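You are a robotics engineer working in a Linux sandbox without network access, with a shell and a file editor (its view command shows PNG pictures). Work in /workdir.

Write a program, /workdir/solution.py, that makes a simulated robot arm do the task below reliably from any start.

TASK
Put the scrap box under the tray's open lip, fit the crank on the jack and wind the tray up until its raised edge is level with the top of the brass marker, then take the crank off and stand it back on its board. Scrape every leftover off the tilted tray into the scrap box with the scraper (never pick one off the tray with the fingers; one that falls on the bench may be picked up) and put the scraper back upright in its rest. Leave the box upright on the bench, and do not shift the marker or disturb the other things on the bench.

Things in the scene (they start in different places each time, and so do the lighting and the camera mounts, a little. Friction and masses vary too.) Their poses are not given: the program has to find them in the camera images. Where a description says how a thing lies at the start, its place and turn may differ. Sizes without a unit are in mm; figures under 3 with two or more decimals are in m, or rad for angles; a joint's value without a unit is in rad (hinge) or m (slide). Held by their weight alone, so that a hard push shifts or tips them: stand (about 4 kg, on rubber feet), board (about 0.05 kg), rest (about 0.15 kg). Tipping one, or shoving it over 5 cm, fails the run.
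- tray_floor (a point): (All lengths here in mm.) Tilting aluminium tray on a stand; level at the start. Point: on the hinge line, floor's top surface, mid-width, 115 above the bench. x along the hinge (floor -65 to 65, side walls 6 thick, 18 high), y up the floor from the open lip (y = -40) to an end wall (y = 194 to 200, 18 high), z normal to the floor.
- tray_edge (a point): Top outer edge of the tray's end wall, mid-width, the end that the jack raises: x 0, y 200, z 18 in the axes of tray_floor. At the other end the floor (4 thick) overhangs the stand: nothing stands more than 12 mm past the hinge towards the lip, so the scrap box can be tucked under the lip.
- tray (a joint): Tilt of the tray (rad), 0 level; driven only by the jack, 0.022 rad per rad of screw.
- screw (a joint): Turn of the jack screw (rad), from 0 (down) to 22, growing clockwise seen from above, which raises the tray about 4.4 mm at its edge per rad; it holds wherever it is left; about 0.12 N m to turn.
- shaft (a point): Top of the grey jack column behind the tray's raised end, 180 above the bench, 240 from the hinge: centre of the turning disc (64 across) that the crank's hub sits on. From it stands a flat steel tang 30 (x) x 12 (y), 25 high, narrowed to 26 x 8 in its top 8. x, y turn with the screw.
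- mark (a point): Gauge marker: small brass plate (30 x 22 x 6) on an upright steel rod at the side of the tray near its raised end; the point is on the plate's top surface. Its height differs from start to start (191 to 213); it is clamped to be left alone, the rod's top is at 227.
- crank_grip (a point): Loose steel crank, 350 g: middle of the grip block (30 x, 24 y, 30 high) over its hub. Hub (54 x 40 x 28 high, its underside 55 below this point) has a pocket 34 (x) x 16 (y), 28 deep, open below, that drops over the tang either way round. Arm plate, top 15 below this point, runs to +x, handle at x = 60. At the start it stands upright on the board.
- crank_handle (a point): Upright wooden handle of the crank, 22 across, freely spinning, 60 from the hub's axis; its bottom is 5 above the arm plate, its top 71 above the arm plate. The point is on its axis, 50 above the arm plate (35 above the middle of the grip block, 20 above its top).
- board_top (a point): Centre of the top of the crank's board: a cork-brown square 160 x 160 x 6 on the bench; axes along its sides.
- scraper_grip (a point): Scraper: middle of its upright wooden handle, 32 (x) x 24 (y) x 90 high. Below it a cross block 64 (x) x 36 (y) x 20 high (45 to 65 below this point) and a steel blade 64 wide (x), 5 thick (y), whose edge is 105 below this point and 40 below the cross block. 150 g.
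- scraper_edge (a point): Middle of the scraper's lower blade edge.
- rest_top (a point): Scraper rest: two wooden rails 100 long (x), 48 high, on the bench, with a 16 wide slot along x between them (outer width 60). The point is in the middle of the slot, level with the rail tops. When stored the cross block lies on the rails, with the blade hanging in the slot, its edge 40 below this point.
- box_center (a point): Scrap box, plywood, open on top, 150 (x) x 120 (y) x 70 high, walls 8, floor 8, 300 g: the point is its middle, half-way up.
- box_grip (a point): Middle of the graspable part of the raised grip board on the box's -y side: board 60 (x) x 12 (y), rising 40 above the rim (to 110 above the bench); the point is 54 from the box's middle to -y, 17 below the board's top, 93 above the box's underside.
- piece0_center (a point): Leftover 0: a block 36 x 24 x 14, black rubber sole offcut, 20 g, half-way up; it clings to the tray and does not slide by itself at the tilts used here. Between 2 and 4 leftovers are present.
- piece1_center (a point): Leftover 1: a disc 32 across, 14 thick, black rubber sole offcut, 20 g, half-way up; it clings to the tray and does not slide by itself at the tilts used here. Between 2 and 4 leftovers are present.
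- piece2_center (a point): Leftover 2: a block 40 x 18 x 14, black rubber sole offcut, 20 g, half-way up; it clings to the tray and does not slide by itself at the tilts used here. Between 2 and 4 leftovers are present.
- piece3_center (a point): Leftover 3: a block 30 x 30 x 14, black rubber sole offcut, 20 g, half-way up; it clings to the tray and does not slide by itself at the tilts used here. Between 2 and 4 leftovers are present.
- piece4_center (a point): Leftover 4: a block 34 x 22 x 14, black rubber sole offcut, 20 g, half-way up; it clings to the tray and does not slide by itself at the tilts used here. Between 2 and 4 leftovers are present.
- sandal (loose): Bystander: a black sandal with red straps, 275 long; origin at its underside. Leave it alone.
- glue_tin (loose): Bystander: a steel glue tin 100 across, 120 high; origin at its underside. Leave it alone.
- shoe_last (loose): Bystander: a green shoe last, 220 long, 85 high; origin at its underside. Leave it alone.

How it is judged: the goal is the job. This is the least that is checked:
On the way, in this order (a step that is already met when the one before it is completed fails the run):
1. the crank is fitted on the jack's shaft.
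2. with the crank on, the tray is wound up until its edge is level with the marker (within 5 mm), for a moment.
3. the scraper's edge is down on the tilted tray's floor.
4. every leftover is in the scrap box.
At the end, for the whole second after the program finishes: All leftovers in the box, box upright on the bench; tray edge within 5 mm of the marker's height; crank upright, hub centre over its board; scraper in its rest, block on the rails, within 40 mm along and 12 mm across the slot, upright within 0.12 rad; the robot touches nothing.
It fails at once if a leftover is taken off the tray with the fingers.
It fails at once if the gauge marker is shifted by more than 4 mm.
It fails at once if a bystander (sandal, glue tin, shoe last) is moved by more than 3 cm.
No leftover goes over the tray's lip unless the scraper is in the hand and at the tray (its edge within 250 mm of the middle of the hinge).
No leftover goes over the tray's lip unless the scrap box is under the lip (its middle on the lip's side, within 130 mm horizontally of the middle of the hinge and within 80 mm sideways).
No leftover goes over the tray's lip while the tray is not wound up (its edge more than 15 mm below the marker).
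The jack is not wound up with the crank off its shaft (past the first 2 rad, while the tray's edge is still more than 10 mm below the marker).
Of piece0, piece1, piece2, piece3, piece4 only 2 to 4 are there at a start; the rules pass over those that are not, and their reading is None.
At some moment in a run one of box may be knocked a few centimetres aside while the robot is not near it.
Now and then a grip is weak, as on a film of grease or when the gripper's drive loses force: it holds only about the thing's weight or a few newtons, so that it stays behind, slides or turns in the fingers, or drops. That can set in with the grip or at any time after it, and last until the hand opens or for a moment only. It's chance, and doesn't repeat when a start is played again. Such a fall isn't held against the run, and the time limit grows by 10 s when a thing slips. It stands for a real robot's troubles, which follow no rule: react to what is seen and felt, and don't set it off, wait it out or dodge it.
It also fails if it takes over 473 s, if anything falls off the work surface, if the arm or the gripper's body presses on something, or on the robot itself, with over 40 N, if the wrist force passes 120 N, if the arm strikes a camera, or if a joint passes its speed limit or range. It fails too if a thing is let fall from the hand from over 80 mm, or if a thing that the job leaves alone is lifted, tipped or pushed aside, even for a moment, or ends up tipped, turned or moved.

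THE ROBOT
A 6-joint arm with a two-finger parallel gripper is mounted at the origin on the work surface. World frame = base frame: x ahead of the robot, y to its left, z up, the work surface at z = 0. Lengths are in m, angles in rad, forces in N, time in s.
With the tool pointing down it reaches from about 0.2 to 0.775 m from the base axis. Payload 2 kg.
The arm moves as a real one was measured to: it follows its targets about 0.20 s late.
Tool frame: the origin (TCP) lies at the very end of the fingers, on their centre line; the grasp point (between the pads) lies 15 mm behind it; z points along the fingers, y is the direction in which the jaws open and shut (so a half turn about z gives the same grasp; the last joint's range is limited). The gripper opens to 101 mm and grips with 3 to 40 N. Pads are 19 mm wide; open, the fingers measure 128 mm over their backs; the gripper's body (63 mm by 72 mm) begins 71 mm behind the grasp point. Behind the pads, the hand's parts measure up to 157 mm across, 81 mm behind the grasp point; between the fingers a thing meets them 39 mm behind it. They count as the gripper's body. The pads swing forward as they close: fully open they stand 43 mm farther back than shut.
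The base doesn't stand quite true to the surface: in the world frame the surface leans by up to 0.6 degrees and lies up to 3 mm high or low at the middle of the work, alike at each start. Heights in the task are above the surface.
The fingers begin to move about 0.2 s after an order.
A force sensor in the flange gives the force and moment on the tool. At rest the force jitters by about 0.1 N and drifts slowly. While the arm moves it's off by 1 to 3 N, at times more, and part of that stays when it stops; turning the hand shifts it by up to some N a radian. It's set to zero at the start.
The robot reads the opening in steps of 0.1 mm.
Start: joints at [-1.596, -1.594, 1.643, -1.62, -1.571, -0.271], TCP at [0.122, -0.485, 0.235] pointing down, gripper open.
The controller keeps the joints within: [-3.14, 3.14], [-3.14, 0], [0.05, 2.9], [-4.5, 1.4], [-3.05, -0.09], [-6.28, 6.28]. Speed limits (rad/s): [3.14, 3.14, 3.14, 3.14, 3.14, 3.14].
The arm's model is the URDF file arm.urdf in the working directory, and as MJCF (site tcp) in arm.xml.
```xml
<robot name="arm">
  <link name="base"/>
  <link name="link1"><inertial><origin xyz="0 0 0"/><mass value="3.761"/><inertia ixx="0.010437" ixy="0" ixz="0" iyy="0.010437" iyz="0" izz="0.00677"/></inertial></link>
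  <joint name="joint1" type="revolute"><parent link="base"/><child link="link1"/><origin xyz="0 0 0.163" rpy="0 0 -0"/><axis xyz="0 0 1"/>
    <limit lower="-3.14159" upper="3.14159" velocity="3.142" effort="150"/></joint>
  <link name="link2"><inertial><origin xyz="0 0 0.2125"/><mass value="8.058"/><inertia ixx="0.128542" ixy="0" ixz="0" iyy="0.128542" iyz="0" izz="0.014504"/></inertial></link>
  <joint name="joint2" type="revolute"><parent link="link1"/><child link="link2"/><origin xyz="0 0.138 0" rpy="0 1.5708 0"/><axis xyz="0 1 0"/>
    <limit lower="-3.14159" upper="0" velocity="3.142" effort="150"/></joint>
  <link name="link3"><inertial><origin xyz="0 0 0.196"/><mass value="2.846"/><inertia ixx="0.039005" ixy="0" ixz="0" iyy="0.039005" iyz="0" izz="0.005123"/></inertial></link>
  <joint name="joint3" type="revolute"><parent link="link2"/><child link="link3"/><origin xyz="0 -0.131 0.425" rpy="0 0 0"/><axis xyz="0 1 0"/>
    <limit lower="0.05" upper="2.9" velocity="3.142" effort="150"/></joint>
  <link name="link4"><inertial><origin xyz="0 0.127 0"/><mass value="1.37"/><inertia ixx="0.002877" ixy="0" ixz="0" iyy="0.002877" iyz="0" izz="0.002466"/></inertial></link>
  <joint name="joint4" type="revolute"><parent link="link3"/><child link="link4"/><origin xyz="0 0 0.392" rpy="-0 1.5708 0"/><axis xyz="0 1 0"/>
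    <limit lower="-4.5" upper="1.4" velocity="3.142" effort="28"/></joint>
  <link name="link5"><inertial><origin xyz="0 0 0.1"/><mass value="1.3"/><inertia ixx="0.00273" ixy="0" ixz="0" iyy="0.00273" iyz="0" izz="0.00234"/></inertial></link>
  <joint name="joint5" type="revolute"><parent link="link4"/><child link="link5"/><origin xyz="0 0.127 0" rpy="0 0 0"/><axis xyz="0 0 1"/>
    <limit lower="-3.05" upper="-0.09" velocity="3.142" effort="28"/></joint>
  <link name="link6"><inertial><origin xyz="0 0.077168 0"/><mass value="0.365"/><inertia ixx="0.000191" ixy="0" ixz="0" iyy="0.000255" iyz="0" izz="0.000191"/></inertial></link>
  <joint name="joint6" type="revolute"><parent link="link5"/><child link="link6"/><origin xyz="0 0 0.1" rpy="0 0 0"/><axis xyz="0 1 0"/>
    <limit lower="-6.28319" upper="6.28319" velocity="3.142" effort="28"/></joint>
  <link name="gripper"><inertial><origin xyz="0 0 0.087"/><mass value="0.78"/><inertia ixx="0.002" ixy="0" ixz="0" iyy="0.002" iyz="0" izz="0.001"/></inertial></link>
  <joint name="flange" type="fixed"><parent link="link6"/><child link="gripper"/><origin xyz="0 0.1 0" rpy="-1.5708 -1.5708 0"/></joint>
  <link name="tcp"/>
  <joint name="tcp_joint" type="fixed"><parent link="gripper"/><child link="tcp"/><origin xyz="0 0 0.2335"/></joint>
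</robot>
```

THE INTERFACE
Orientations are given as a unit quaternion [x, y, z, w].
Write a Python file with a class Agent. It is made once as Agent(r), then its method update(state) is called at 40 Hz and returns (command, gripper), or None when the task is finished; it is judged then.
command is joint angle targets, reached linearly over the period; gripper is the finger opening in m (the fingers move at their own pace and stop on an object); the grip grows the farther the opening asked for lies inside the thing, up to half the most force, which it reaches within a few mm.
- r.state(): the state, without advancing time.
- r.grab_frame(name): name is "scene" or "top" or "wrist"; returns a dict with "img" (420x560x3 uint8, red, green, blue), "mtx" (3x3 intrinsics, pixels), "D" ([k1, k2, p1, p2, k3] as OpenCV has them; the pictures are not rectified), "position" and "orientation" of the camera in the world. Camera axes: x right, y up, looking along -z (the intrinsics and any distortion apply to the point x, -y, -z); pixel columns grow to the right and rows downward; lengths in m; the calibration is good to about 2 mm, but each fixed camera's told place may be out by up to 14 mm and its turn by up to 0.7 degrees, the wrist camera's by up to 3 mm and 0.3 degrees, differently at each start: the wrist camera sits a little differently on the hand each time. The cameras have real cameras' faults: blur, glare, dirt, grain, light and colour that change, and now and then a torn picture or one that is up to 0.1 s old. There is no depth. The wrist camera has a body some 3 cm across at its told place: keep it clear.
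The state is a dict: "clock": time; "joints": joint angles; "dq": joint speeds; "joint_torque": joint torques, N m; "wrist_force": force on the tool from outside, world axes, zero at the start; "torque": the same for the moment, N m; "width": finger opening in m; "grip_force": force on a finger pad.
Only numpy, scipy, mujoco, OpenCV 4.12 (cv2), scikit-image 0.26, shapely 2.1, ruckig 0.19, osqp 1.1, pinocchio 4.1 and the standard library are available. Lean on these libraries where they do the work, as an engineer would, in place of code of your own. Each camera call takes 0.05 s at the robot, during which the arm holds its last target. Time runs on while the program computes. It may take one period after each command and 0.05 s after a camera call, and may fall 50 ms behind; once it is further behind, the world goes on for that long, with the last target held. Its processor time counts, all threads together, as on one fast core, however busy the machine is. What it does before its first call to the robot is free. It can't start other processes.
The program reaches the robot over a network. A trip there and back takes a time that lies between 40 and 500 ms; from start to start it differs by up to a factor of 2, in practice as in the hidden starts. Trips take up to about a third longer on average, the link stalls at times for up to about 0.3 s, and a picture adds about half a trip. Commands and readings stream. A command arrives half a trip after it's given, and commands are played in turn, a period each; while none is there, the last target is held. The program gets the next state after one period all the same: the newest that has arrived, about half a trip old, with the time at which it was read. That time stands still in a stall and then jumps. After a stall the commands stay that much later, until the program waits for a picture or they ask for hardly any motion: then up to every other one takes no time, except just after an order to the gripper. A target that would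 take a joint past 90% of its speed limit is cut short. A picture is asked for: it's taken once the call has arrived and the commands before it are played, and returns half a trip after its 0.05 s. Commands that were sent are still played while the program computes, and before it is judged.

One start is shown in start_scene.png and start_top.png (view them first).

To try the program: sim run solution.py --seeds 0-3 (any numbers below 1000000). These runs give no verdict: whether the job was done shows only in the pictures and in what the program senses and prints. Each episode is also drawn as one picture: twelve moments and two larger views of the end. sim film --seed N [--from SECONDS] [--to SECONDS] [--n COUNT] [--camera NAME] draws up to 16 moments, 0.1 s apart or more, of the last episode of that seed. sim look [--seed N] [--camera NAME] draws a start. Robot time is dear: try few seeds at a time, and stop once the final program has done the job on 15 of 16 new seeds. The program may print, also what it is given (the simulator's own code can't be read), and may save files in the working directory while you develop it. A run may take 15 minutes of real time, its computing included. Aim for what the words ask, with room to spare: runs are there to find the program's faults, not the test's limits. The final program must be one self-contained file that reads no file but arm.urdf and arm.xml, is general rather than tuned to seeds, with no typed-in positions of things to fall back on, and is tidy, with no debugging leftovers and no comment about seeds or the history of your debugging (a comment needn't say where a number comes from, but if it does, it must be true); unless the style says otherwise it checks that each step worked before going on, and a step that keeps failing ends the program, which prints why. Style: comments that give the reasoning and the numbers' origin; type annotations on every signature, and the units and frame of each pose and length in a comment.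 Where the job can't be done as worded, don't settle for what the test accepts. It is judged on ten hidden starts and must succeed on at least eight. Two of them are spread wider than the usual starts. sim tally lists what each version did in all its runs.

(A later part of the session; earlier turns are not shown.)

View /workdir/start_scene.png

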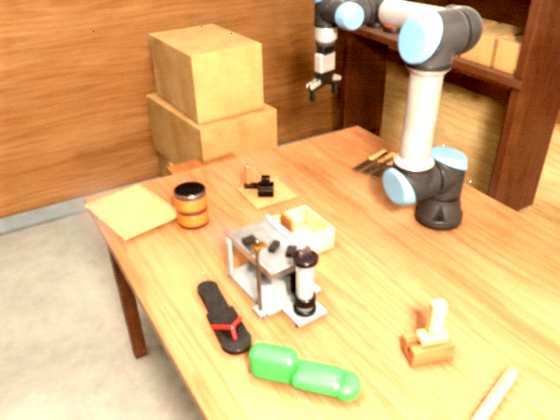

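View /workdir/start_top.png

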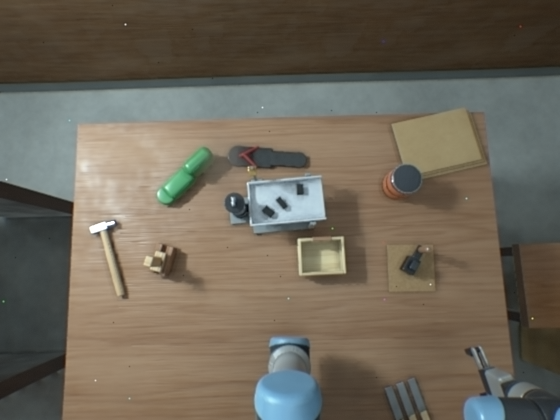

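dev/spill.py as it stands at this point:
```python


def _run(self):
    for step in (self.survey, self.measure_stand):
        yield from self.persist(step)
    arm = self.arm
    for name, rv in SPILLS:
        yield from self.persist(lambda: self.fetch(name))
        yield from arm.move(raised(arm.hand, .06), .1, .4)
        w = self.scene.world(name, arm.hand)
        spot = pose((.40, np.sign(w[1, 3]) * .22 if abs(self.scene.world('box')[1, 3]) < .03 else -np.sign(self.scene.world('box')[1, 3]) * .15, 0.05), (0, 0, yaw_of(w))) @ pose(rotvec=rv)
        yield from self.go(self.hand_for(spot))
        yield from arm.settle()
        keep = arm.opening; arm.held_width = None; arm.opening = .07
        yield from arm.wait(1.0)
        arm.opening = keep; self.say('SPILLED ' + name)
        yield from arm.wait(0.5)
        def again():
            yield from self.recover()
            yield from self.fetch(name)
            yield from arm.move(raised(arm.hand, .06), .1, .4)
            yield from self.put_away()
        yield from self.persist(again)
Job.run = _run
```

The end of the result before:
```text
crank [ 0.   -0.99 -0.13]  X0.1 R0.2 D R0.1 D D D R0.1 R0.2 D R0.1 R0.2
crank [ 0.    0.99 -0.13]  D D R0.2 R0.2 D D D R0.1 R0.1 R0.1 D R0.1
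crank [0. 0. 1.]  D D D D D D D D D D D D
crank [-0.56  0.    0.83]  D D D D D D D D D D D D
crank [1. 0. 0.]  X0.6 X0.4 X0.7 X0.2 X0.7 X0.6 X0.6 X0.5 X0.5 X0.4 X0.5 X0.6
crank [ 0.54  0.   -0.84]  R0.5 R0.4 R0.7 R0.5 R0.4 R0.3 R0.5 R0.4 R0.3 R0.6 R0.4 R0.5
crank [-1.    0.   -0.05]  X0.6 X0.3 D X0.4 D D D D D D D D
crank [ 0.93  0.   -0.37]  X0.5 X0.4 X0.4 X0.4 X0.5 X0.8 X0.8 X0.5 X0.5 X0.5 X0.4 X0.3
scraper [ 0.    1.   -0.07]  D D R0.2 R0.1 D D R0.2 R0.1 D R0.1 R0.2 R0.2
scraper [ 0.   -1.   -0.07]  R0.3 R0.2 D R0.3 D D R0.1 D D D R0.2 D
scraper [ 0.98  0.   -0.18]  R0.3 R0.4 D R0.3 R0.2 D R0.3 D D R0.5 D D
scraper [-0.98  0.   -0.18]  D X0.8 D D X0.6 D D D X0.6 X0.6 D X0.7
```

```bash
cd /workdir; 
(cat dev/run.py dev/spill.py; echo "SPILLS=[('scraper',(0.5,0,0)),('crank',(1.0,0,0)),('crank',(0,0.8,0))]") > dev/spill_a.py
(cat dev/run.py dev/spill.py; echo "SPILLS=[('scraper',(0,0.6,0)),('crank',(0,-0.9,0)),('scraper',(-0.3,0.2,0))]") > dev/spill_b.py
sed -i 's/spot = pose((.40,/spot = pose((.44,/' dev/spill_?.py
sim run dev/spill_a.py --seeds 4 > dev/log_a.txt & sim run dev/spill_b.py --seeds 5 > dev/log_b.txt; wait; cut -c1-170 dev/log_a.txt dev/log_b.txt
```

```text
seed 4: ran (258.92 s, 28.74 s of it while the program computed)
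  peaks (forces smoothed over 0.04 s; joint_speed as a share of its limit): {'wrist_N': 40.21, 'joint_speed': 0.6}
  printed:
    REC dev/rec/13d1fb.pkl
    [ 10.6 s] #stand 0.48 [601.2, -130.0, -3.1, 0.0, 0.0, -6.9]
    [ 10.6 s] #box 0.43 [415.8, 22.0, -0.2, 0.0, 0.0, 87.1]
    [ 10.6 s] #tin 0.47 [697.5, -386.3, -2.2, -0.0, -0.0, -96.0]
    [ 10.6 s] #crank 0.53 [405.5, 357.9, -0.3, 0.0, 0.0, 162.4]
    [ 10.6 s] #rest 0.45 [445.1, -332.0, -3.5, 0.0, 0.0, -2.3]
    [ 26.4 s] #stand 0.57 [600.2, -131.2, 0.6, -0.5, 0.3, -7.2] mount [-1.1, 0.9, -3.5, -0.0, 0.1, 0.5] tang 0.47 [0.0, 240.0, 180.0, 0.0, 0.0, 0.1] marker 0.55 [86.5, 17
    [ 26.4 s] the marker is 204.4 mm high
    [ 32.2 s] #located scraper 0.45 [440.7, -332.1, 11.1, 0.0, 0.0, -0.2] moved [-1.0, -0.1, 6.7, 0.0, 0.0, 3.1]
    [ 32.2 s] #rest 0.53 [-0.7, -0.3, 6.6, 0.0, 0.0, 0.1]
    [ 32.2 s] #scraper in rest [-3.7, 0.0, 0.0, 0.0, 0.0, 2.1]
    [ 40.6 s] SPILLED scraper
    [ 41.9 s] the scraper has left the fingers
    [ 49.4 s] #hunt scraper 0.64 [458.0, -191.2, 4.5, 61.0, -20.4, -21.4]
    [ 58.1 s] #located scraper 0.58 [458.4, -190.4, 3.7, 62.7, -17.7, -25.6] moved [-0.1, -0.3, -1.1, 0.6, 0.2, -5.0]
    [ 58.1 s] #scraper in rest [8.4, 142.3, -7.4, 62.9, -16.4, -23.6]
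    [ 72.5 s] #in hand scraper 0.42 [-0.1, -0.7, -3.2, -0.5, -0.1, -0.0] alt 0.42 [-0.1, -0.7, -3.2, -0.5, -0.1, -0.0]
    [ 81.0 s] #set down True at -0.2
    [ 87.6 s] #located scraper 0.47 [444.5, -332.4, 11.1, 0.0, 0.0, -3.6] moved [0.3, -0.2, 0.2, 0.0, 0.0, -1.4]
    [ 87.6 s] #rest 0.53 [-0.1, -0.5, 0.0, 0.0, 0.0, 0.3]
    [ 87.6 s] #scraper in rest [0.3, 0.3, -0.0, 0.0, 0.0, -1.7]
    [ 92.8 s] setback: the grip was lost: the opening changed to 21 mm
    [ 93.6 s] the scraper has left the fingers
    [100.3 s] #hunt scraper 0.57 [442.5, -335.7, 10.2, -1.9, 0.5, -4.7]
    [108.5 s] #located scraper 0.57 [444.0, -333.5, 7.1, -0.9, 0.4, -4.0] moved [1.3, 2.4, -3.1, 1.0, -0.1, 0.7]
    [108.5 s] #rest 0.52 [0.1, 0.0, 0.0, 0.0, 0.0, 0.2]
    [108.5 s] #scraper in rest [-0.0, -0.4, 0.0, 0.0, 0.0, -1.0]
    [115.8 s] #in hand scraper 0.54 [-0.6, -0.2, -1.6, 0.1, 0.1, 0.0] alt 0.54 [-0.6, -0.2, -1.6, 0.1, 0.1, 0.0]
    [123.9 s] #set down True at 0.2
    [132.4 s] #located crank 0.58 [408.4, 359.0, 5.5, 0.0, 0.0, 160.7] moved [-2.4, -2.0, 5.9, 0.0, 0.0, -1.7]
    [140.7 s] SPILLED crank
    [142.0 s] the crank has left the fingers
    [149.3 s] #hunt crank 0.56 [441.3, 228.1, 0.2, 1.8, 2.2, 157.7]
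    [156.6 s] #located crank 0.57 [442.5, 229.2, -0.9, 1.0, 1.2, 157.5] moved [-0.7, -1.5, -1.0, -0.8, 0.4, -0.2]
    [164.6 s] #in hand crank 0.51 [1.1, 0.3, -0.8, 0.1, -0.8, 0.0] alt 0.51 [1.1, 0.3, -0.8, 0.1, -0.8, 0.0]
    [169.0 s] #set down True at -0.7
    [175.8 s] #located crank 0.57 [408.6, 359.2, 5.2, 0.0, 0.0, 160.6] moved [-0.3, -0.4, 0.3, -0.0, 0.0, -0.1]
    [184.8 s] SPILLED crank
    [187.3 s] #in hand crank 0.02 [-4.8, -0.2, -7.8, 0.0, 1.5, -0.0] alt 0.07 [-36.3, -0.1, 8.6, 0.0, 34.1, -0.0]
    [191.3 s] #in hand crank 0.07 [1.2, -0.0, -4.9, 0.0, 0.3, -0.0] alt 0.11 [32.6, -0.0, 27.4, 0.0, -38.8, 0.0]
    [197.3 s] #set down True at 2.9
    [204.3 s] #located crank 0.08 [390.8, 346.7, 1.3, 0.0, 0.0, 170.2] moved [13.3, 17.6, -7.1, -0.0, -0.0, 9.5]
    [209.0 s] #hunt crank 0.52 [315.0, 298.8, 1.7, 1.1, 0.8, 76.3]
    [216.7 s] #located crank 0.57 [315.3, 297.9, -0.0, 0.4, 0.7, 75.5] moved [-0.8, -0.5, -1.7, -0.5, 0.4, -0.8]
    [222.2 s] setback: the grip was lost: the opening changed to 17 mm
    [222.9 s] the crank has left the fingers
    [230.7 s] #hunt crank 0.60 [317.7, 297.9, -0.4, 1.1, 0.7, 75.7]
    [238.3 s] #located crank 0.57 [317.3, 297.0, 0.0, 0.5, 0.8, 74.8] moved [-0.9, 0.2, 0.4, -0.5, 0.4, -0.9]
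    [251.3 s] #in hand crank 0.51 [-0.3, 0.3, -0.4, -0.0, 0.4, 0.1] alt 0.51 [-0.3, 0.3, -0.4, -0.0, 0.4, 0.1]
    [255.5 s] #set down True at -0.1
seed 4 drawn, picture: /workdir/pics/film_25_4.png
1 run
seed 5: ran (122.65 s, 17.52 s of it while the program computed)
  peaks (forces smoothed over 0.04 s; joint_speed as a share of its limit): {'wrist_N': 26.82, 'joint_speed': 0.6}
  printed:
    REC dev/rec/2cc095.pkl
    [ 10.8 s] #stand 0.55 [605.6, -62.9, -2.8, 0.0, 0.0, -3.3]
    [ 10.8 s] #box 0.52 [423.4, 76.3, 0.3, 0.0, 0.0, 95.9]
    [ 10.8 s] #tin 0.53 [693.1, -392.4, -1.8, 0.0, 0.0, 156.0]
    [ 10.8 s] #crank 0.52 [472.9, 392.6, 3.4, 0.0, 0.0, -11.1]
    [ 10.8 s] #rest 0.46 [494.4, -397.4, -1.3, 0.0, 0.0, 178.8]
    [ 27.2 s] #stand 0.59 [605.9, -64.9, 0.3, -0.4, 0.3, -3.8] mount [-1.7, 2.2, -1.8, -0.0, 0.0, 0.3] tang 0.46 [0.0, 240.0, 180.0, 0.0, 0.0, -1.1] marker 0.58 [86.5, 17
    [ 27.2 s] the marker is 192.6 mm high
    [ 33.4 s] #located scraper 0.45 [499.7, -401.2, 11.2, 0.0, 0.0, -2.0] moved [-1.2, 2.0, 4.5, 0.0, 0.0, 179.7]
    [ 33.4 s] #rest 0.44 [-1.0, 2.6, 4.5, 0.0, 0.0, 179.7]
    [ 33.4 s] #scraper in rest [4.4, -1.1, -0.0, 0.0, 0.0, -0.5]
    [ 41.5 s] SPILLED scraper
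    [ 42.8 s] the scraper has left the fingers
    [ 50.1 s] #hunt scraper 0.47 [498.7, -144.8, 43.8, 133.7, -5.9, 112.3]
    [ 61.3 s] #located scraper 0.64 [500.1, -144.6, 42.0, 134.7, -6.1, 111.7] moved [-1.5, -0.5, 1.6, 0.2, -0.7, 0.3]
    [ 61.3 s] #scraper in rest [-1.9, 255.4, 30.8, 135.4, -4.4, 112.4]
    [ 72.3 s] #in hand scraper 0.44 [1.3, -0.0, -4.3, 0.1, -1.2, 0.0] alt 0.38 [-20.3, -0.1, -0.5, 0.1, 9.0, 0.0]
    [ 81.0 s] #set down True at -1.5
    [ 88.1 s] #located scraper 0.48 [493.3, -399.1, 11.2, 0.0, 0.0, -0.9] moved [2.1, -0.8, 1.5, 0.0, 0.0, -179.4]
    [ 88.1 s] #rest 0.42 [-0.1, -0.8, 0.0, 0.0, 0.0, 0.3]
    [ 88.1 s] #scraper in rest [-1.9, 1.6, -0.0, 0.0, 0.0, 0.3]
    [ 94.6 s] #in hand scraper 0.46 [-0.9, 0.4, -4.4, -0.1, -0.9, 0.0] alt 0.48 [-11.0, 0.2, -36.4, -0.1, 2.7, 0.0]
    [102.9 s] #set down True at 0.3
    [111.6 s] #located crank 0.56 [476.5, 392.5, 4.2, 0.0, 0.0, -9.8] moved [3.5, 0.6, 0.9, 0.0, 0.0, 1.3]
    Traceback (most recent call last):
      File "/workdir/dev/spill_b.py", line 1822, in update
        try: out = super().update(st)
                   ~~~~~~~~~~~~~~^^^^
      File "/workdir/dev/spill_b.py", line 1794, in update
        next(self.steps)
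        ~~~~^^^^^^^^^^^^
      File "/workdir/dev/spill_b.py", line 1840, in _run
        yield from self.go(self.hand_for(spot))
      File "/workdir/dev/spill_b.py", line 1034, in go
        yield from self.travel([[goal]])
      File "/workdir/dev/spill_b.py", line 1030, in travel
        for goal in self.route(endings, np.arange(low, max(0.48, low + MM), 0.045)):
                    ~~~~~~~~~~^^^^^^^^^^^^^^^^^^^^^^^^^^^^^^^^^^^^^^^^^^^^^^^^^^^^^
      File "/workdir/dev/spill_b.py", line 1023, in route
        raise Unreachable(f"no clear way to {np.round(goal[:3, 3], 3)}")
    program.Unreachable: no clear way to [ 0.407 -0.144  0.077]
seed 5 drawn, picture: /workdir/pics/film_24_5.png
1 run
```

```bash
cd /workdir; wc -l src/*; cat src/e_hand.py src/f_job.py | grep -n "def " | awk -F: '{printf "%s ",$2}' | head -c 300; sed -n 1,400p src/e_hand.py
```

```text
   92 src/a_head.py
  213 src/b_model.py
  343 src/c_vision.py
  215 src/d_arm.py
  403 src/e_hand.py
  516 src/f_job.py
   18 src/g_agent.py
 1800 total
    def opening(self) -> float def grip_at(point def slanted_grips(point def shift_between(a def square_about(point     def __init__(self, arm     def say(self, text     def bench_height(self, point     def gap(self, hand     def route(self, endings         def spare(hand         def clear(way      # ---------------------------------------------------------------------------- finding and handling

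WORK_AREA = (0.25, 0.78, -0.55, 0.55)  # x0, x1, y0, y1 (m, world): the reach ahead of the robot
FLIP = pose(rotvec=(np.pi, 0, 0))
HALF_TURN = pose(rotvec=(0, 0, np.pi))
SEEN = 0.27  # least support for a thing to count as found; where it really is, it has 0.35 to 0.6
STAND_OFF = 55 * MM  # along the tool, before and after a grip: clears the deepest one (45 mm)
# The ways a dropped tool may come to lie. The centres of mass (m) are estimated from the shapes.
FALLEN = {
    "box": [pose()],
    "crank": resting_poses("crank", (0.012, 0, 0.038)),
    # Also propped on its cross block and blade, or leaning on something such as the box's rim.
    "scraper": resting_poses("scraper", (0, 0, 0.058))[:4] + [
        pose((0, 0, z), (a, 0, 0)) for a, z in ((1.2, 0.002), (1.0, 0.008), (0.75, 0.008), (0.5, 0.008))],
}


@dataclass(frozen=True)
class Grip:
    hand: Pose  # the tool in the thing's frame
    width: float  # m, the thing's thickness between the pads

    @property
    def opening(self) -> float:
        """m, on the way in and out: room for errors, yet slim enough to pass close neighbours."""
        return self.width + 20 * MM


def grip_at(point: Sequence[float], width: float, quarters: int = 0, tilt: float = 0.0,
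            short: float = 0.0) -> Grip:
    """Grip from above with the pads' middle at a point and a width (mm, thing's frame).

    The jaws shut along y, turned by some quarter turns; the tool tilts (rad) about that line
    and stops short (mm) of the point.
    """
    turned = pose(np.array(point) * MM, (0, 0, quarters * np.pi / 2)) @ pose(rotvec=(0, tilt, 0))
    return Grip(turned @ FLIP @ pose((0, 0, (15 - short) * MM)), width * MM)


def slanted_grips(point: Sequence[float], widths: Sequence[float], most: float = 1.1) -> list[Grip]:
    """Grips at a point, across its widths along y and x (mm), at tilts up to most (rad).

    They stop 8 mm short, since the fingertips would otherwise meet the bench under a lying tool.
    """
    tilts = [tilt for tilt in np.arange(-12, 12) * np.pi / 12 if abs(tilt) < most]
    return [grip_at(point, widths[k % 2], k, tilt, 8) for k, tilt in product(range(4), tilts)]


# Lists of equally good grips, the preferred list first. A tool that lies over is gripped at a slant,
# so that the hand slants as much the other way once the tool stands.
GRIPS: dict[str, list[list[Grip]]] = {
    # By the grip board, or by a side wall if the board stands too close to the tray.
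    "box": [[grip_at((0, -54, 93), 12, quarters) for quarters in (0, 2)],
            [grip_at((x, -5, 56), 8, quarters) for x in (-71, 71) for quarters in (1, 3)]],
    # Fingertips 5 mm above the arm plate; the camera is on the handle's side and sees it well.
    "crank": [[grip_at((0, 0, 58), 24)], slanted_grips((0, 0, 55), (24, 30))],
    # The handle's top stays 9 mm short of the palm. The pads face the way the blade pushes.
    "scraper": [[grip_at((0, 0, 120), 24, quarters) for quarters in (0, 2)],
                slanted_grips((0, 0, 100), (24, 32))],
}
# For a tool that no such grip can get at: grips from any side, to lay it out in the open first.
RELAY_GRIPS = {
    "crank": slanted_grips((0, 0, 56), (24, 30), np.pi) + slanted_grips((0, 0, 15), (40, 54), np.pi),
    "scraper": slanted_grips((0, 0, 82), (24, 32), 2.2) + slanted_grips((0, 0, 125), (24, 32), 2.2)
               + slanted_grips((0, 0, 50), (36, 64), 2.2),
}


def shift_between(a: Pose, b: Pose) -> tuple[float, float]:
    """Distance (m) and angle (rad) between two poses."""
    between = inv(a) @ b
    return float(np.linalg.norm(between[:3, 3])), float(np.linalg.norm(turn_of(between)))


def square_about(point: Sequence[float], half: float) -> tuple[float, float, float, float]:
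    """x0, x1, y0, y1 (m) of a square."""
    return point[0] - half, point[0] + half, point[1] - half, point[1] + half


class Handler:
    """Looking, getting about, gripping and setting down: what all parts of the job share."""

    def __init__(self, arm: Arm) -> None:
        self.arm, self.scene = arm, Scene()
        self.gripped: set[str] = set()  # things that have been in the hand
        self.held: str | None = None
        self.grip: Grip = GRIPS["box"][0][0]  # the one last used
        self.picked_from: Pose = np.eye(4)  # where the thing last gripped stood
        self.lost: set[str] = set()  # things that may lie anyhow, near where they were last known

    def say(self, text: str) -> None:
        print(f"[{self.arm.state['clock']:5.1f} s] {text}")

    def bench_height(self, point: Sequence[float]) -> float:
        """The bench's height (m, world) under a point. The stand, measured best, gives its plane."""
        stand = self.scene.world("stand")
        return float(stand[2, 3] - stand[:2, 2] @ (np.array(point[:2]) - stand[:2, 3]))

    # ------------------------------------------------------------------------ getting about

    def gap(self, hand: Pose, width: float, still: dict[str, Pose]) -> float:
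        """Clearance (m) of the hand, at an opening (m), and its load from things and the bench."""
        moving = hand_parts(hand, width) | {"wrist": hand}
        if self.held:
            moving[self.held] = hand @ self.scene.local[self.held]
        lowest = min((PROBES[n] @ at[2, :3]).min() + at[2, 3] for n, at in moving.items())
        return min(clearance(moving, still), lowest - self.bench_height(hand[:3, 3]))

    def route(self, endings: Sequence[Sequence[Pose]], heights: Iterable[float]) -> list[Pose]:
        """Tool poses that lead clear of everything to one of the endings, and through it.

        The way rises to a height (m, of the TCP), crosses there, directly or round one corner,
        and comes down. The first height that works is taken, so a load travels as low as it can.
        """
        arm, still, margin = self.arm, self.scene.standing(), 12 * MM
        width = arm.held_width or arm.opening
        start, goal = arm.hand, endings[0][-1]
        ends = [(start[:3, 3], self.gap(start, width, still)),
                (goal[:3, 3], max(2 * MM, self.gap(goal, width, still)))]

        def spare(hand: Pose) -> float:
            """Room (m) beyond the margin. From a tight start or goal the margin grows slowly."""
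            need = min(margin, *(g - 1.5 * MM + 0.04 * np.linalg.norm(hand[:3, 3] - p) for p, g in ends))
            return self.gap(hand, width, still) - need

        def clear(way: Sequence[Pose], joints: Array) -> Array | None:
            """The joint angles at the end of the way, or None if it is blocked."""
            for here, there in zip(way, way[1:]):
                path, share = arm.line(here, there, joints), 0.0
                while share < 1:
                    if (room := spare(path(share))) < 0:
                        return None
                    share += (room + 6 * MM) / max(path.sweep, MM)
                try:
                    joints = arm.trace(path, joints, 6)[-1]
                except Unreachable:
                    return None
            return joints

        def at_least(hand: Pose, height: float) -> Pose:
            return raised(hand, max(0.0, height - hand[2, 3]))

        for height in heights:
            top = at_least(start, height)
            if (joints := clear([start, top], arm.joints)) is None:
                continue
            tails = [[at_least(e[0], height), *e] for e in endings]
            tails = [tail for tail in tails if all(spare(p) >= 0 for p in tail)]
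            ways = [[top, *tail] for tail in tails]
            # Corners lie on the robot's side of the direct way, where the bench is freest.
            for back, tail, share, turned in product((0.04, 0.08, 0.13), tails[:4] if self.held else (),
                                                     (0.5, 0.0, 1.0), (0.5, 0.0, 1.0)):
                direct = arm.line(top, tail[0], joints)
                corner = direct(turned)
                corner[:3, 3] = direct(share)[:3, 3] - (back, 0, 0)
                ways.append([top, corner, *tail])
            for way in ways:
                if spare(way[1]) >= 0 and clear(way, joints) is not None:
                    return way
        raise Unreachable(f"no clear way to {np.round(goal[:3, 3], 3)}")

    def travel(self, endings: Sequence[Sequence[Pose]]) -> Step:
        """Go by the lowest clear route through one of the endings (lists of tool poses)."""
        low = min(self.arm.hand[2, 3], endings[0][0][2, 3])
        if not self.held and np.linalg.norm(endings[0][0][:2, 3] - self.arm.hand[:2, 3]) > 0.1:
            low = max(low, 0.18)  # an empty hand crosses above all that lies on the bench
        for goal in self.route(endings, np.arange(low, max(0.48, low + MM), 0.045)):
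            yield from self.arm.move(goal, *((0.3, 0.6) if self.held else (0.45, 1.2)))

    def go(self, goal: Pose) -> Step:
        yield from self.travel([[goal]])

    def spin_to(self, hand: Pose) -> float:
        """How far (rad) the tool would turn about itself on the way to a pose."""
        return abs(Line(self.arm.hand, hand).spin)

    # ------------------------------------------------------------------------ looking

    def look(self, point: Sequence[float], distance: float, yaw: float, pitch: float = 0.0) -> Step:
        """A picture of a point (m, world), from farther off or more from above if need be."""
        self.arm.opening = OPEN
        for farther, lean in product((0, 0.04, 0.09, 0.15), (pitch, pitch / 2, 0.35)):
            goal = self.arm.aimed(point, distance + farther, yaw, lean)
            if self.gap(goal, OPEN, self.scene.standing()) < 20 * MM:
                continue
            try:
                yield from self.go(goal)
            except Unreachable:
                continue
            return (yield from self.arm.picture())
        raise Setback(f"no place from which to look at {np.round(point, 3)}")

    def overview(self) -> Step:
        """Four pictures from high up that cover the work area between them."""
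        arm, views = self.arm, []
        arm.opening = OPEN
        yield from arm.move(raised(arm.hand, max(0.0, 0.33 - arm.hand[2, 3])))
        spots = [(0.48, -0.32), (0.54, -0.11), (0.54, 0.11), (0.48, 0.32)]  # m, world
        for x, y in spots if arm.hand[1, 3] < 0 else spots[::-1]:
            yield from arm.move(hand_down((x, y, 0.42), np.pi, -0.15), 0.5, 1.2)
            views.append((yield from arm.picture()))
        return views

    def search(self, views: Sequence[View], name: str, area: Sequence[float],
               hints: Sequence[Pose]) -> float:
        """Find a loose thing in an area (m, world) or at one of the hints; returns its support."""
        scene = self.scene
        bench = pose((0, 0, self.bench_height((np.mean(area[:2]), np.mean(area[2:])))))
        if name != "box" and (name in self.lost or lean_of(hints[0]) > 0.2):
            layouts, free = [{name: lying} for lying in FALLEN[name]], ANY_WAY
            starts = scene.candidates(views, layouts, bench, area, 5, 8 * MM)
            tray = scene.world("tray")
            if area[0] - 0.1 < tray[0, 3] < area[1] + 0.1 and area[2] - 0.2 < tray[1, 3] < area[3]:
                for height in (0, 10 * MM):  # on the floor, or on the leftovers or a wall
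                    starts += scene.candidates(views, layouts[:4], tray @ pose((0, 0, height)),
                                               (-0.06, 0.06, -0.05, 0.19), 3, 8 * MM)
        else:
            # Only the crank stands at more than one height; a known height steadies the others' fits.
            free = ON_BENCH if name == "crank" else SLIDING
            height = hints[0][2, 3] if name == "crank" else bench[2, 3] + (name == "scraper") * 8 * MM
            hints = [pose((*h[:2, 3], height), (0, 0, yaw_of(h))) for h in hints]
            starts = scene.candidates(views, [{name: pose()}], pose((0, 0, height)), area, 6, 5 * MM)
        # The box looks much the same turned round, the more so under the lip; no knock turns it so far.
        turns = (0, np.pi) if name == "box" and name not in self.gripped else (0,)
        if name == "box" and name in self.gripped:
            starts = [s for s in starts if shift_between(s[name], hints[0])[1] < np.pi / 2]
        scene.choose(views, [{name: hint} for hint in hints] + starts, {name: free}, 16)
        # A fit can catch on the wrong side of a wall or a rail, so it is tried from around as well.
        best, steps = scene.world(name), (0, -7 * MM, 7 * MM)
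        around = [{name: best @ pose((x, y, 0), (0, 0, a))} for x, y, a in product(steps, steps, turns)]
        return scene.choose(views, around, {name: free})

    def close_views(self, name: str) -> Step:
        """Close pictures of a thing, the last from the side that it is gripped from."""
        where = self.scene.world(name)
        point, views = apply(where, BOUNDS[name].centre), []
        yaw = yaw_of(min((where @ g.hand for g in GRIPS[name][0]), key=self.spin_to))
        if name == "box":
            return [(yield from self.look(point, 0.34, yaw))]
        turn = np.copysign(np.pi / 2, wrap(yaw_of(self.arm.hand) - yaw))
        for heading in (yaw + turn, yaw):
            views.append((yield from self.look(point, 0.28, heading)))
        return views

    def locate(self, name: str) -> Step:
        """Measure a loose thing's pose closely, searching for it if need be; returns the pictures."""
        scene, last_known = self.scene, self.scene.world(name)
        for attempt in range(0 if name not in self.lost else 1, 3):
            if attempt:  # first around where it was, then all over the work area
                self.lost.add(name)
                del scene.local[name]
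                if attempt == 1:
                    views = []
                    for side in (-0.09, 0.09):
                        spot = (last_known[0, 3], last_known[1, 3] + side, 0.05)
                        views.append((yield from self.look(spot, 0.45, np.pi, -0.1)))
                else:
                    views = yield from self.overview()
                area = square_about(last_known[:3, 3], 0.17) if attempt == 1 else WORK_AREA
                support = self.search(views, name, area, [last_known, self.picked_from])
                self.say(f"#hunt {name} {support:.2f} {show(scene.world(name))}")
            views = yield from self.close_views(name)
            believed = scene.world(name)
            area = square_about(believed[:3, 3], 0.07 if name == "box" or attempt else 0.03)
            support = self.search(views, name, area, [believed])
            self.say(f"#located {name} {support:.2f} {show(scene.world(name))} moved {show(inv(believed) @ scene.world(name))}")
            if support > SEEN:
                if name in self.lost and lean_of(scene.world(name)) < 0.15:  # it stands after all
                    self.lost.discard(name)
                    self.search(views, name, square_about(believed[:3, 3], 0.01), [scene.world(name)])
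                self.lost.discard(name)
                return views
        raise Failure(f"the {name} is nowhere to be seen")

    # ------------------------------------------------------------------------ gripping

    def usable(self, name: str, where: Pose, grips: Sequence[Grip]) -> Iterator[Grip]:
        """The grips that have room and reach on a thing at a pose, the least slanted first."""
        others = {n: at for n, at in self.scene.standing().items() if n != name}

        def effort(grip: Grip) -> float:
            slants = [lean_of(at @ grip.hand @ FLIP) for at in (where, np.eye(4))]
            return max(slants[0], min(slants[1], 1.1)) + 0.1 * slants[0] + 0.02 * self.spin_to(where @ grip.hand)

        for grip in sorted(grips, key=effort):
            hand = where @ grip.hand
            way_in = (hand @ pose((0, 0, -back)) for back in np.linspace(0, STAND_OFF, 5))
            if (lean_of(hand @ FLIP) < 1.1 and self.gap(hand, grip.width, others) > 1.5 * MM
                    and all(self.gap(h, grip.opening, others | {name: where}) > 1.5 * MM for h in way_in)
                    and self.arm.reaches(hand) and self.arm.reaches(hand @ pose((0, 0, -STAND_OFF)))):
                yield grip

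    def choose_grip(self, name: str, where: Pose) -> Grip | None:
        preferred, others = GRIPS[name]
        return next(self.usable(name, where, preferred if lean_of(where) < 0.2 else []), None) \
            or next(self.usable(name, where, others), None)

    def plan_relay(self, name: str) -> tuple[Grip, Pose]:
        """A grip on an awkwardly lying tool, and an open place to lay it where it can be stood up from."""
        others = {n: at for n, at in self.scene.standing().items() if n != name}
        spots = sorted(product((0.45, 0.39), np.arange(-3, 4) * 0.07), key=lambda spot: -clearance(
            {"tin": pose((*spot, 0))}, others) + 0.01 * abs(spot[1]))  # the tin stands in for any load
        for grip in self.usable(name, self.scene.world(name), RELAY_GRIPS.get(name, [])):
            for lying, spot, k in product(FALLEN[name][:3], spots[:5], range(8)):
                place = pose((*spot, self.bench_height(spot)), (0, 0, k * np.pi / 4)) @ lying
                if (lean_of(place @ grip.hand @ FLIP) < 1.0 and clearance({name: place}, others) > 20 * MM
                        and any(self.usable(name, place, [grip])) and self.choose_grip(name, place)):
                    return grip, place
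        raise Failure(f"the {name} lies where the fingers cannot get at it")

    def close_at(self, hand: Pose, grip: Grip, what: str) -> Step:
        """Bring the open fingers to a tool pose and shut them on what should be there."""
        arm, self.grip = self.arm, grip
        arm.opening = grip.opening
        yield from self.go(hand @ pose((0, 0, -STAND_OFF)))
        yield from arm.open(grip.opening)
        yield from arm.move(hand, 0.1, 0.5)
        if not (yield from arm.close_on(grip.width)):
            yield from self.let_go()
            raise Setback(f"the fingers did not close on the {what}")

    def take(self, name: str) -> Step:
        """Grip a thing that has just been located, laying it out first if it lies awkwardly."""
        for _ in range(3):
            grip, place = self.choose_grip(name, self.scene.world(name)), None
            if grip is None:
                grip, place = self.plan_relay(name)
            self.picked_from = self.scene.world(name)
            yield from self.close_at(self.picked_from @ grip.hand, grip, name)
            self.scene.put(name, inv(grip.hand), "hand")
            self.held = name
            self.gripped.add(name)
            if place is None:
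                return
            yield from self.arm.move(raised(self.arm.hand, 25 * MM), 0.08, 0.4)
            yield from self.go(raised(self.hand_for(place), 25 * MM))
            yield from self.set_down(place)
            yield from self.locate(name)
        raise Failure(f"the {name} would not lie so that it can be gripped")

    def let_go(self) -> Step:
        """Open the fingers and draw them straight back."""
        if self.held:
            self.scene.put(self.held, self.scene.world(self.held, self.arm.hand))
            self.held = None
        yield from self.arm.open(max(self.grip.opening, self.arm.state["width"] + 10 * MM))
        yield from self.arm.move(self.arm.hand @ pose((0, 0, -STAND_OFF)), 0.15, 0.6)

    def hand_for(self, where: Pose) -> Pose:
        """The tool pose that brings the held thing to a pose."""
        return where @ inv(self.scene.local[self.held])

    def see_slip(self, view: View) -> bool:
        """Whether a picture shows the held thing off its believed place; if so, the belief moves.

        Between flat pads it can slide in their plane and turn about the line between them.
        """
        scene, name = self.scene, self.held
        believed, pads = scene.local[name], pose((0, 0, -15 * MM))
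        # The fit's freedoms are in the thing's axes, and the jaws may shut along its x.
        order = [0, 1, 2, 3, 4, 5] if abs(believed[1, 1]) > 0.7 else [1, 0, 2, 4, 3, 5]
        free = {name: np.array(IN_FINGERS)[order]}
        there = scene.choose([view], [{name: believed}], free)
        starts = [{name: pads @ pose((0, 0, z * MM), (0, a, 0)) @ inv(pads) @ inv(self.grip.hand)}
                  for z in range(-10, 41, 5) for a in np.arange(-9, 10) * 0.09]
        near = scene.local[name]
        elsewhere = scene.choose([view], starts, free, 5)
        self.say(f"#in hand {name} {there:.2f} {show(inv(believed) @ near)} alt {elsewhere:.2f} {show(inv(believed) @ scene.local[name])}")
        if elsewhere < 1.1 * there:
            scene.local[name] = near
        if not self.off_by(believed, scene.local[name]):
            scene.local[name] = believed
            return False
        return True

    @staticmethod
    def off_by(a: Pose, b: Pose) -> bool:
        distance, angle = shift_between(a, b)
        return distance > 5 * MM or angle > 0.07

    def check_grip(self) -> Step:
        """Raise a Setback if two pictures agree that the load has slipped; returns the picture."""
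        believed = self.scene.local[self.held]
        for _ in range(2):
            self.scene.local[self.held] = believed
            view = yield from self.arm.picture()
            if not self.see_slip(view):
                return view
        raise Setback(f"the {self.held} has slipped in the fingers")

    def set_down(self, where: Pose) -> Step:
        """Lower the held thing from just above a pose until it bears, and let go."""
        hand = self.hand_for(where)
        yield from self.arm.move(raised(hand, 4.5 * MM), 0.08, 0.4)
        hit = yield from self.arm.feel(raised(hand, -6 * MM), 0.004, 2.5)
        self.say(f"#set down {hit} at {(self.arm.hand[2, 3] - hand[2, 3]) / MM:.1f}")
        yield from self.let_go()


def show(T):
```

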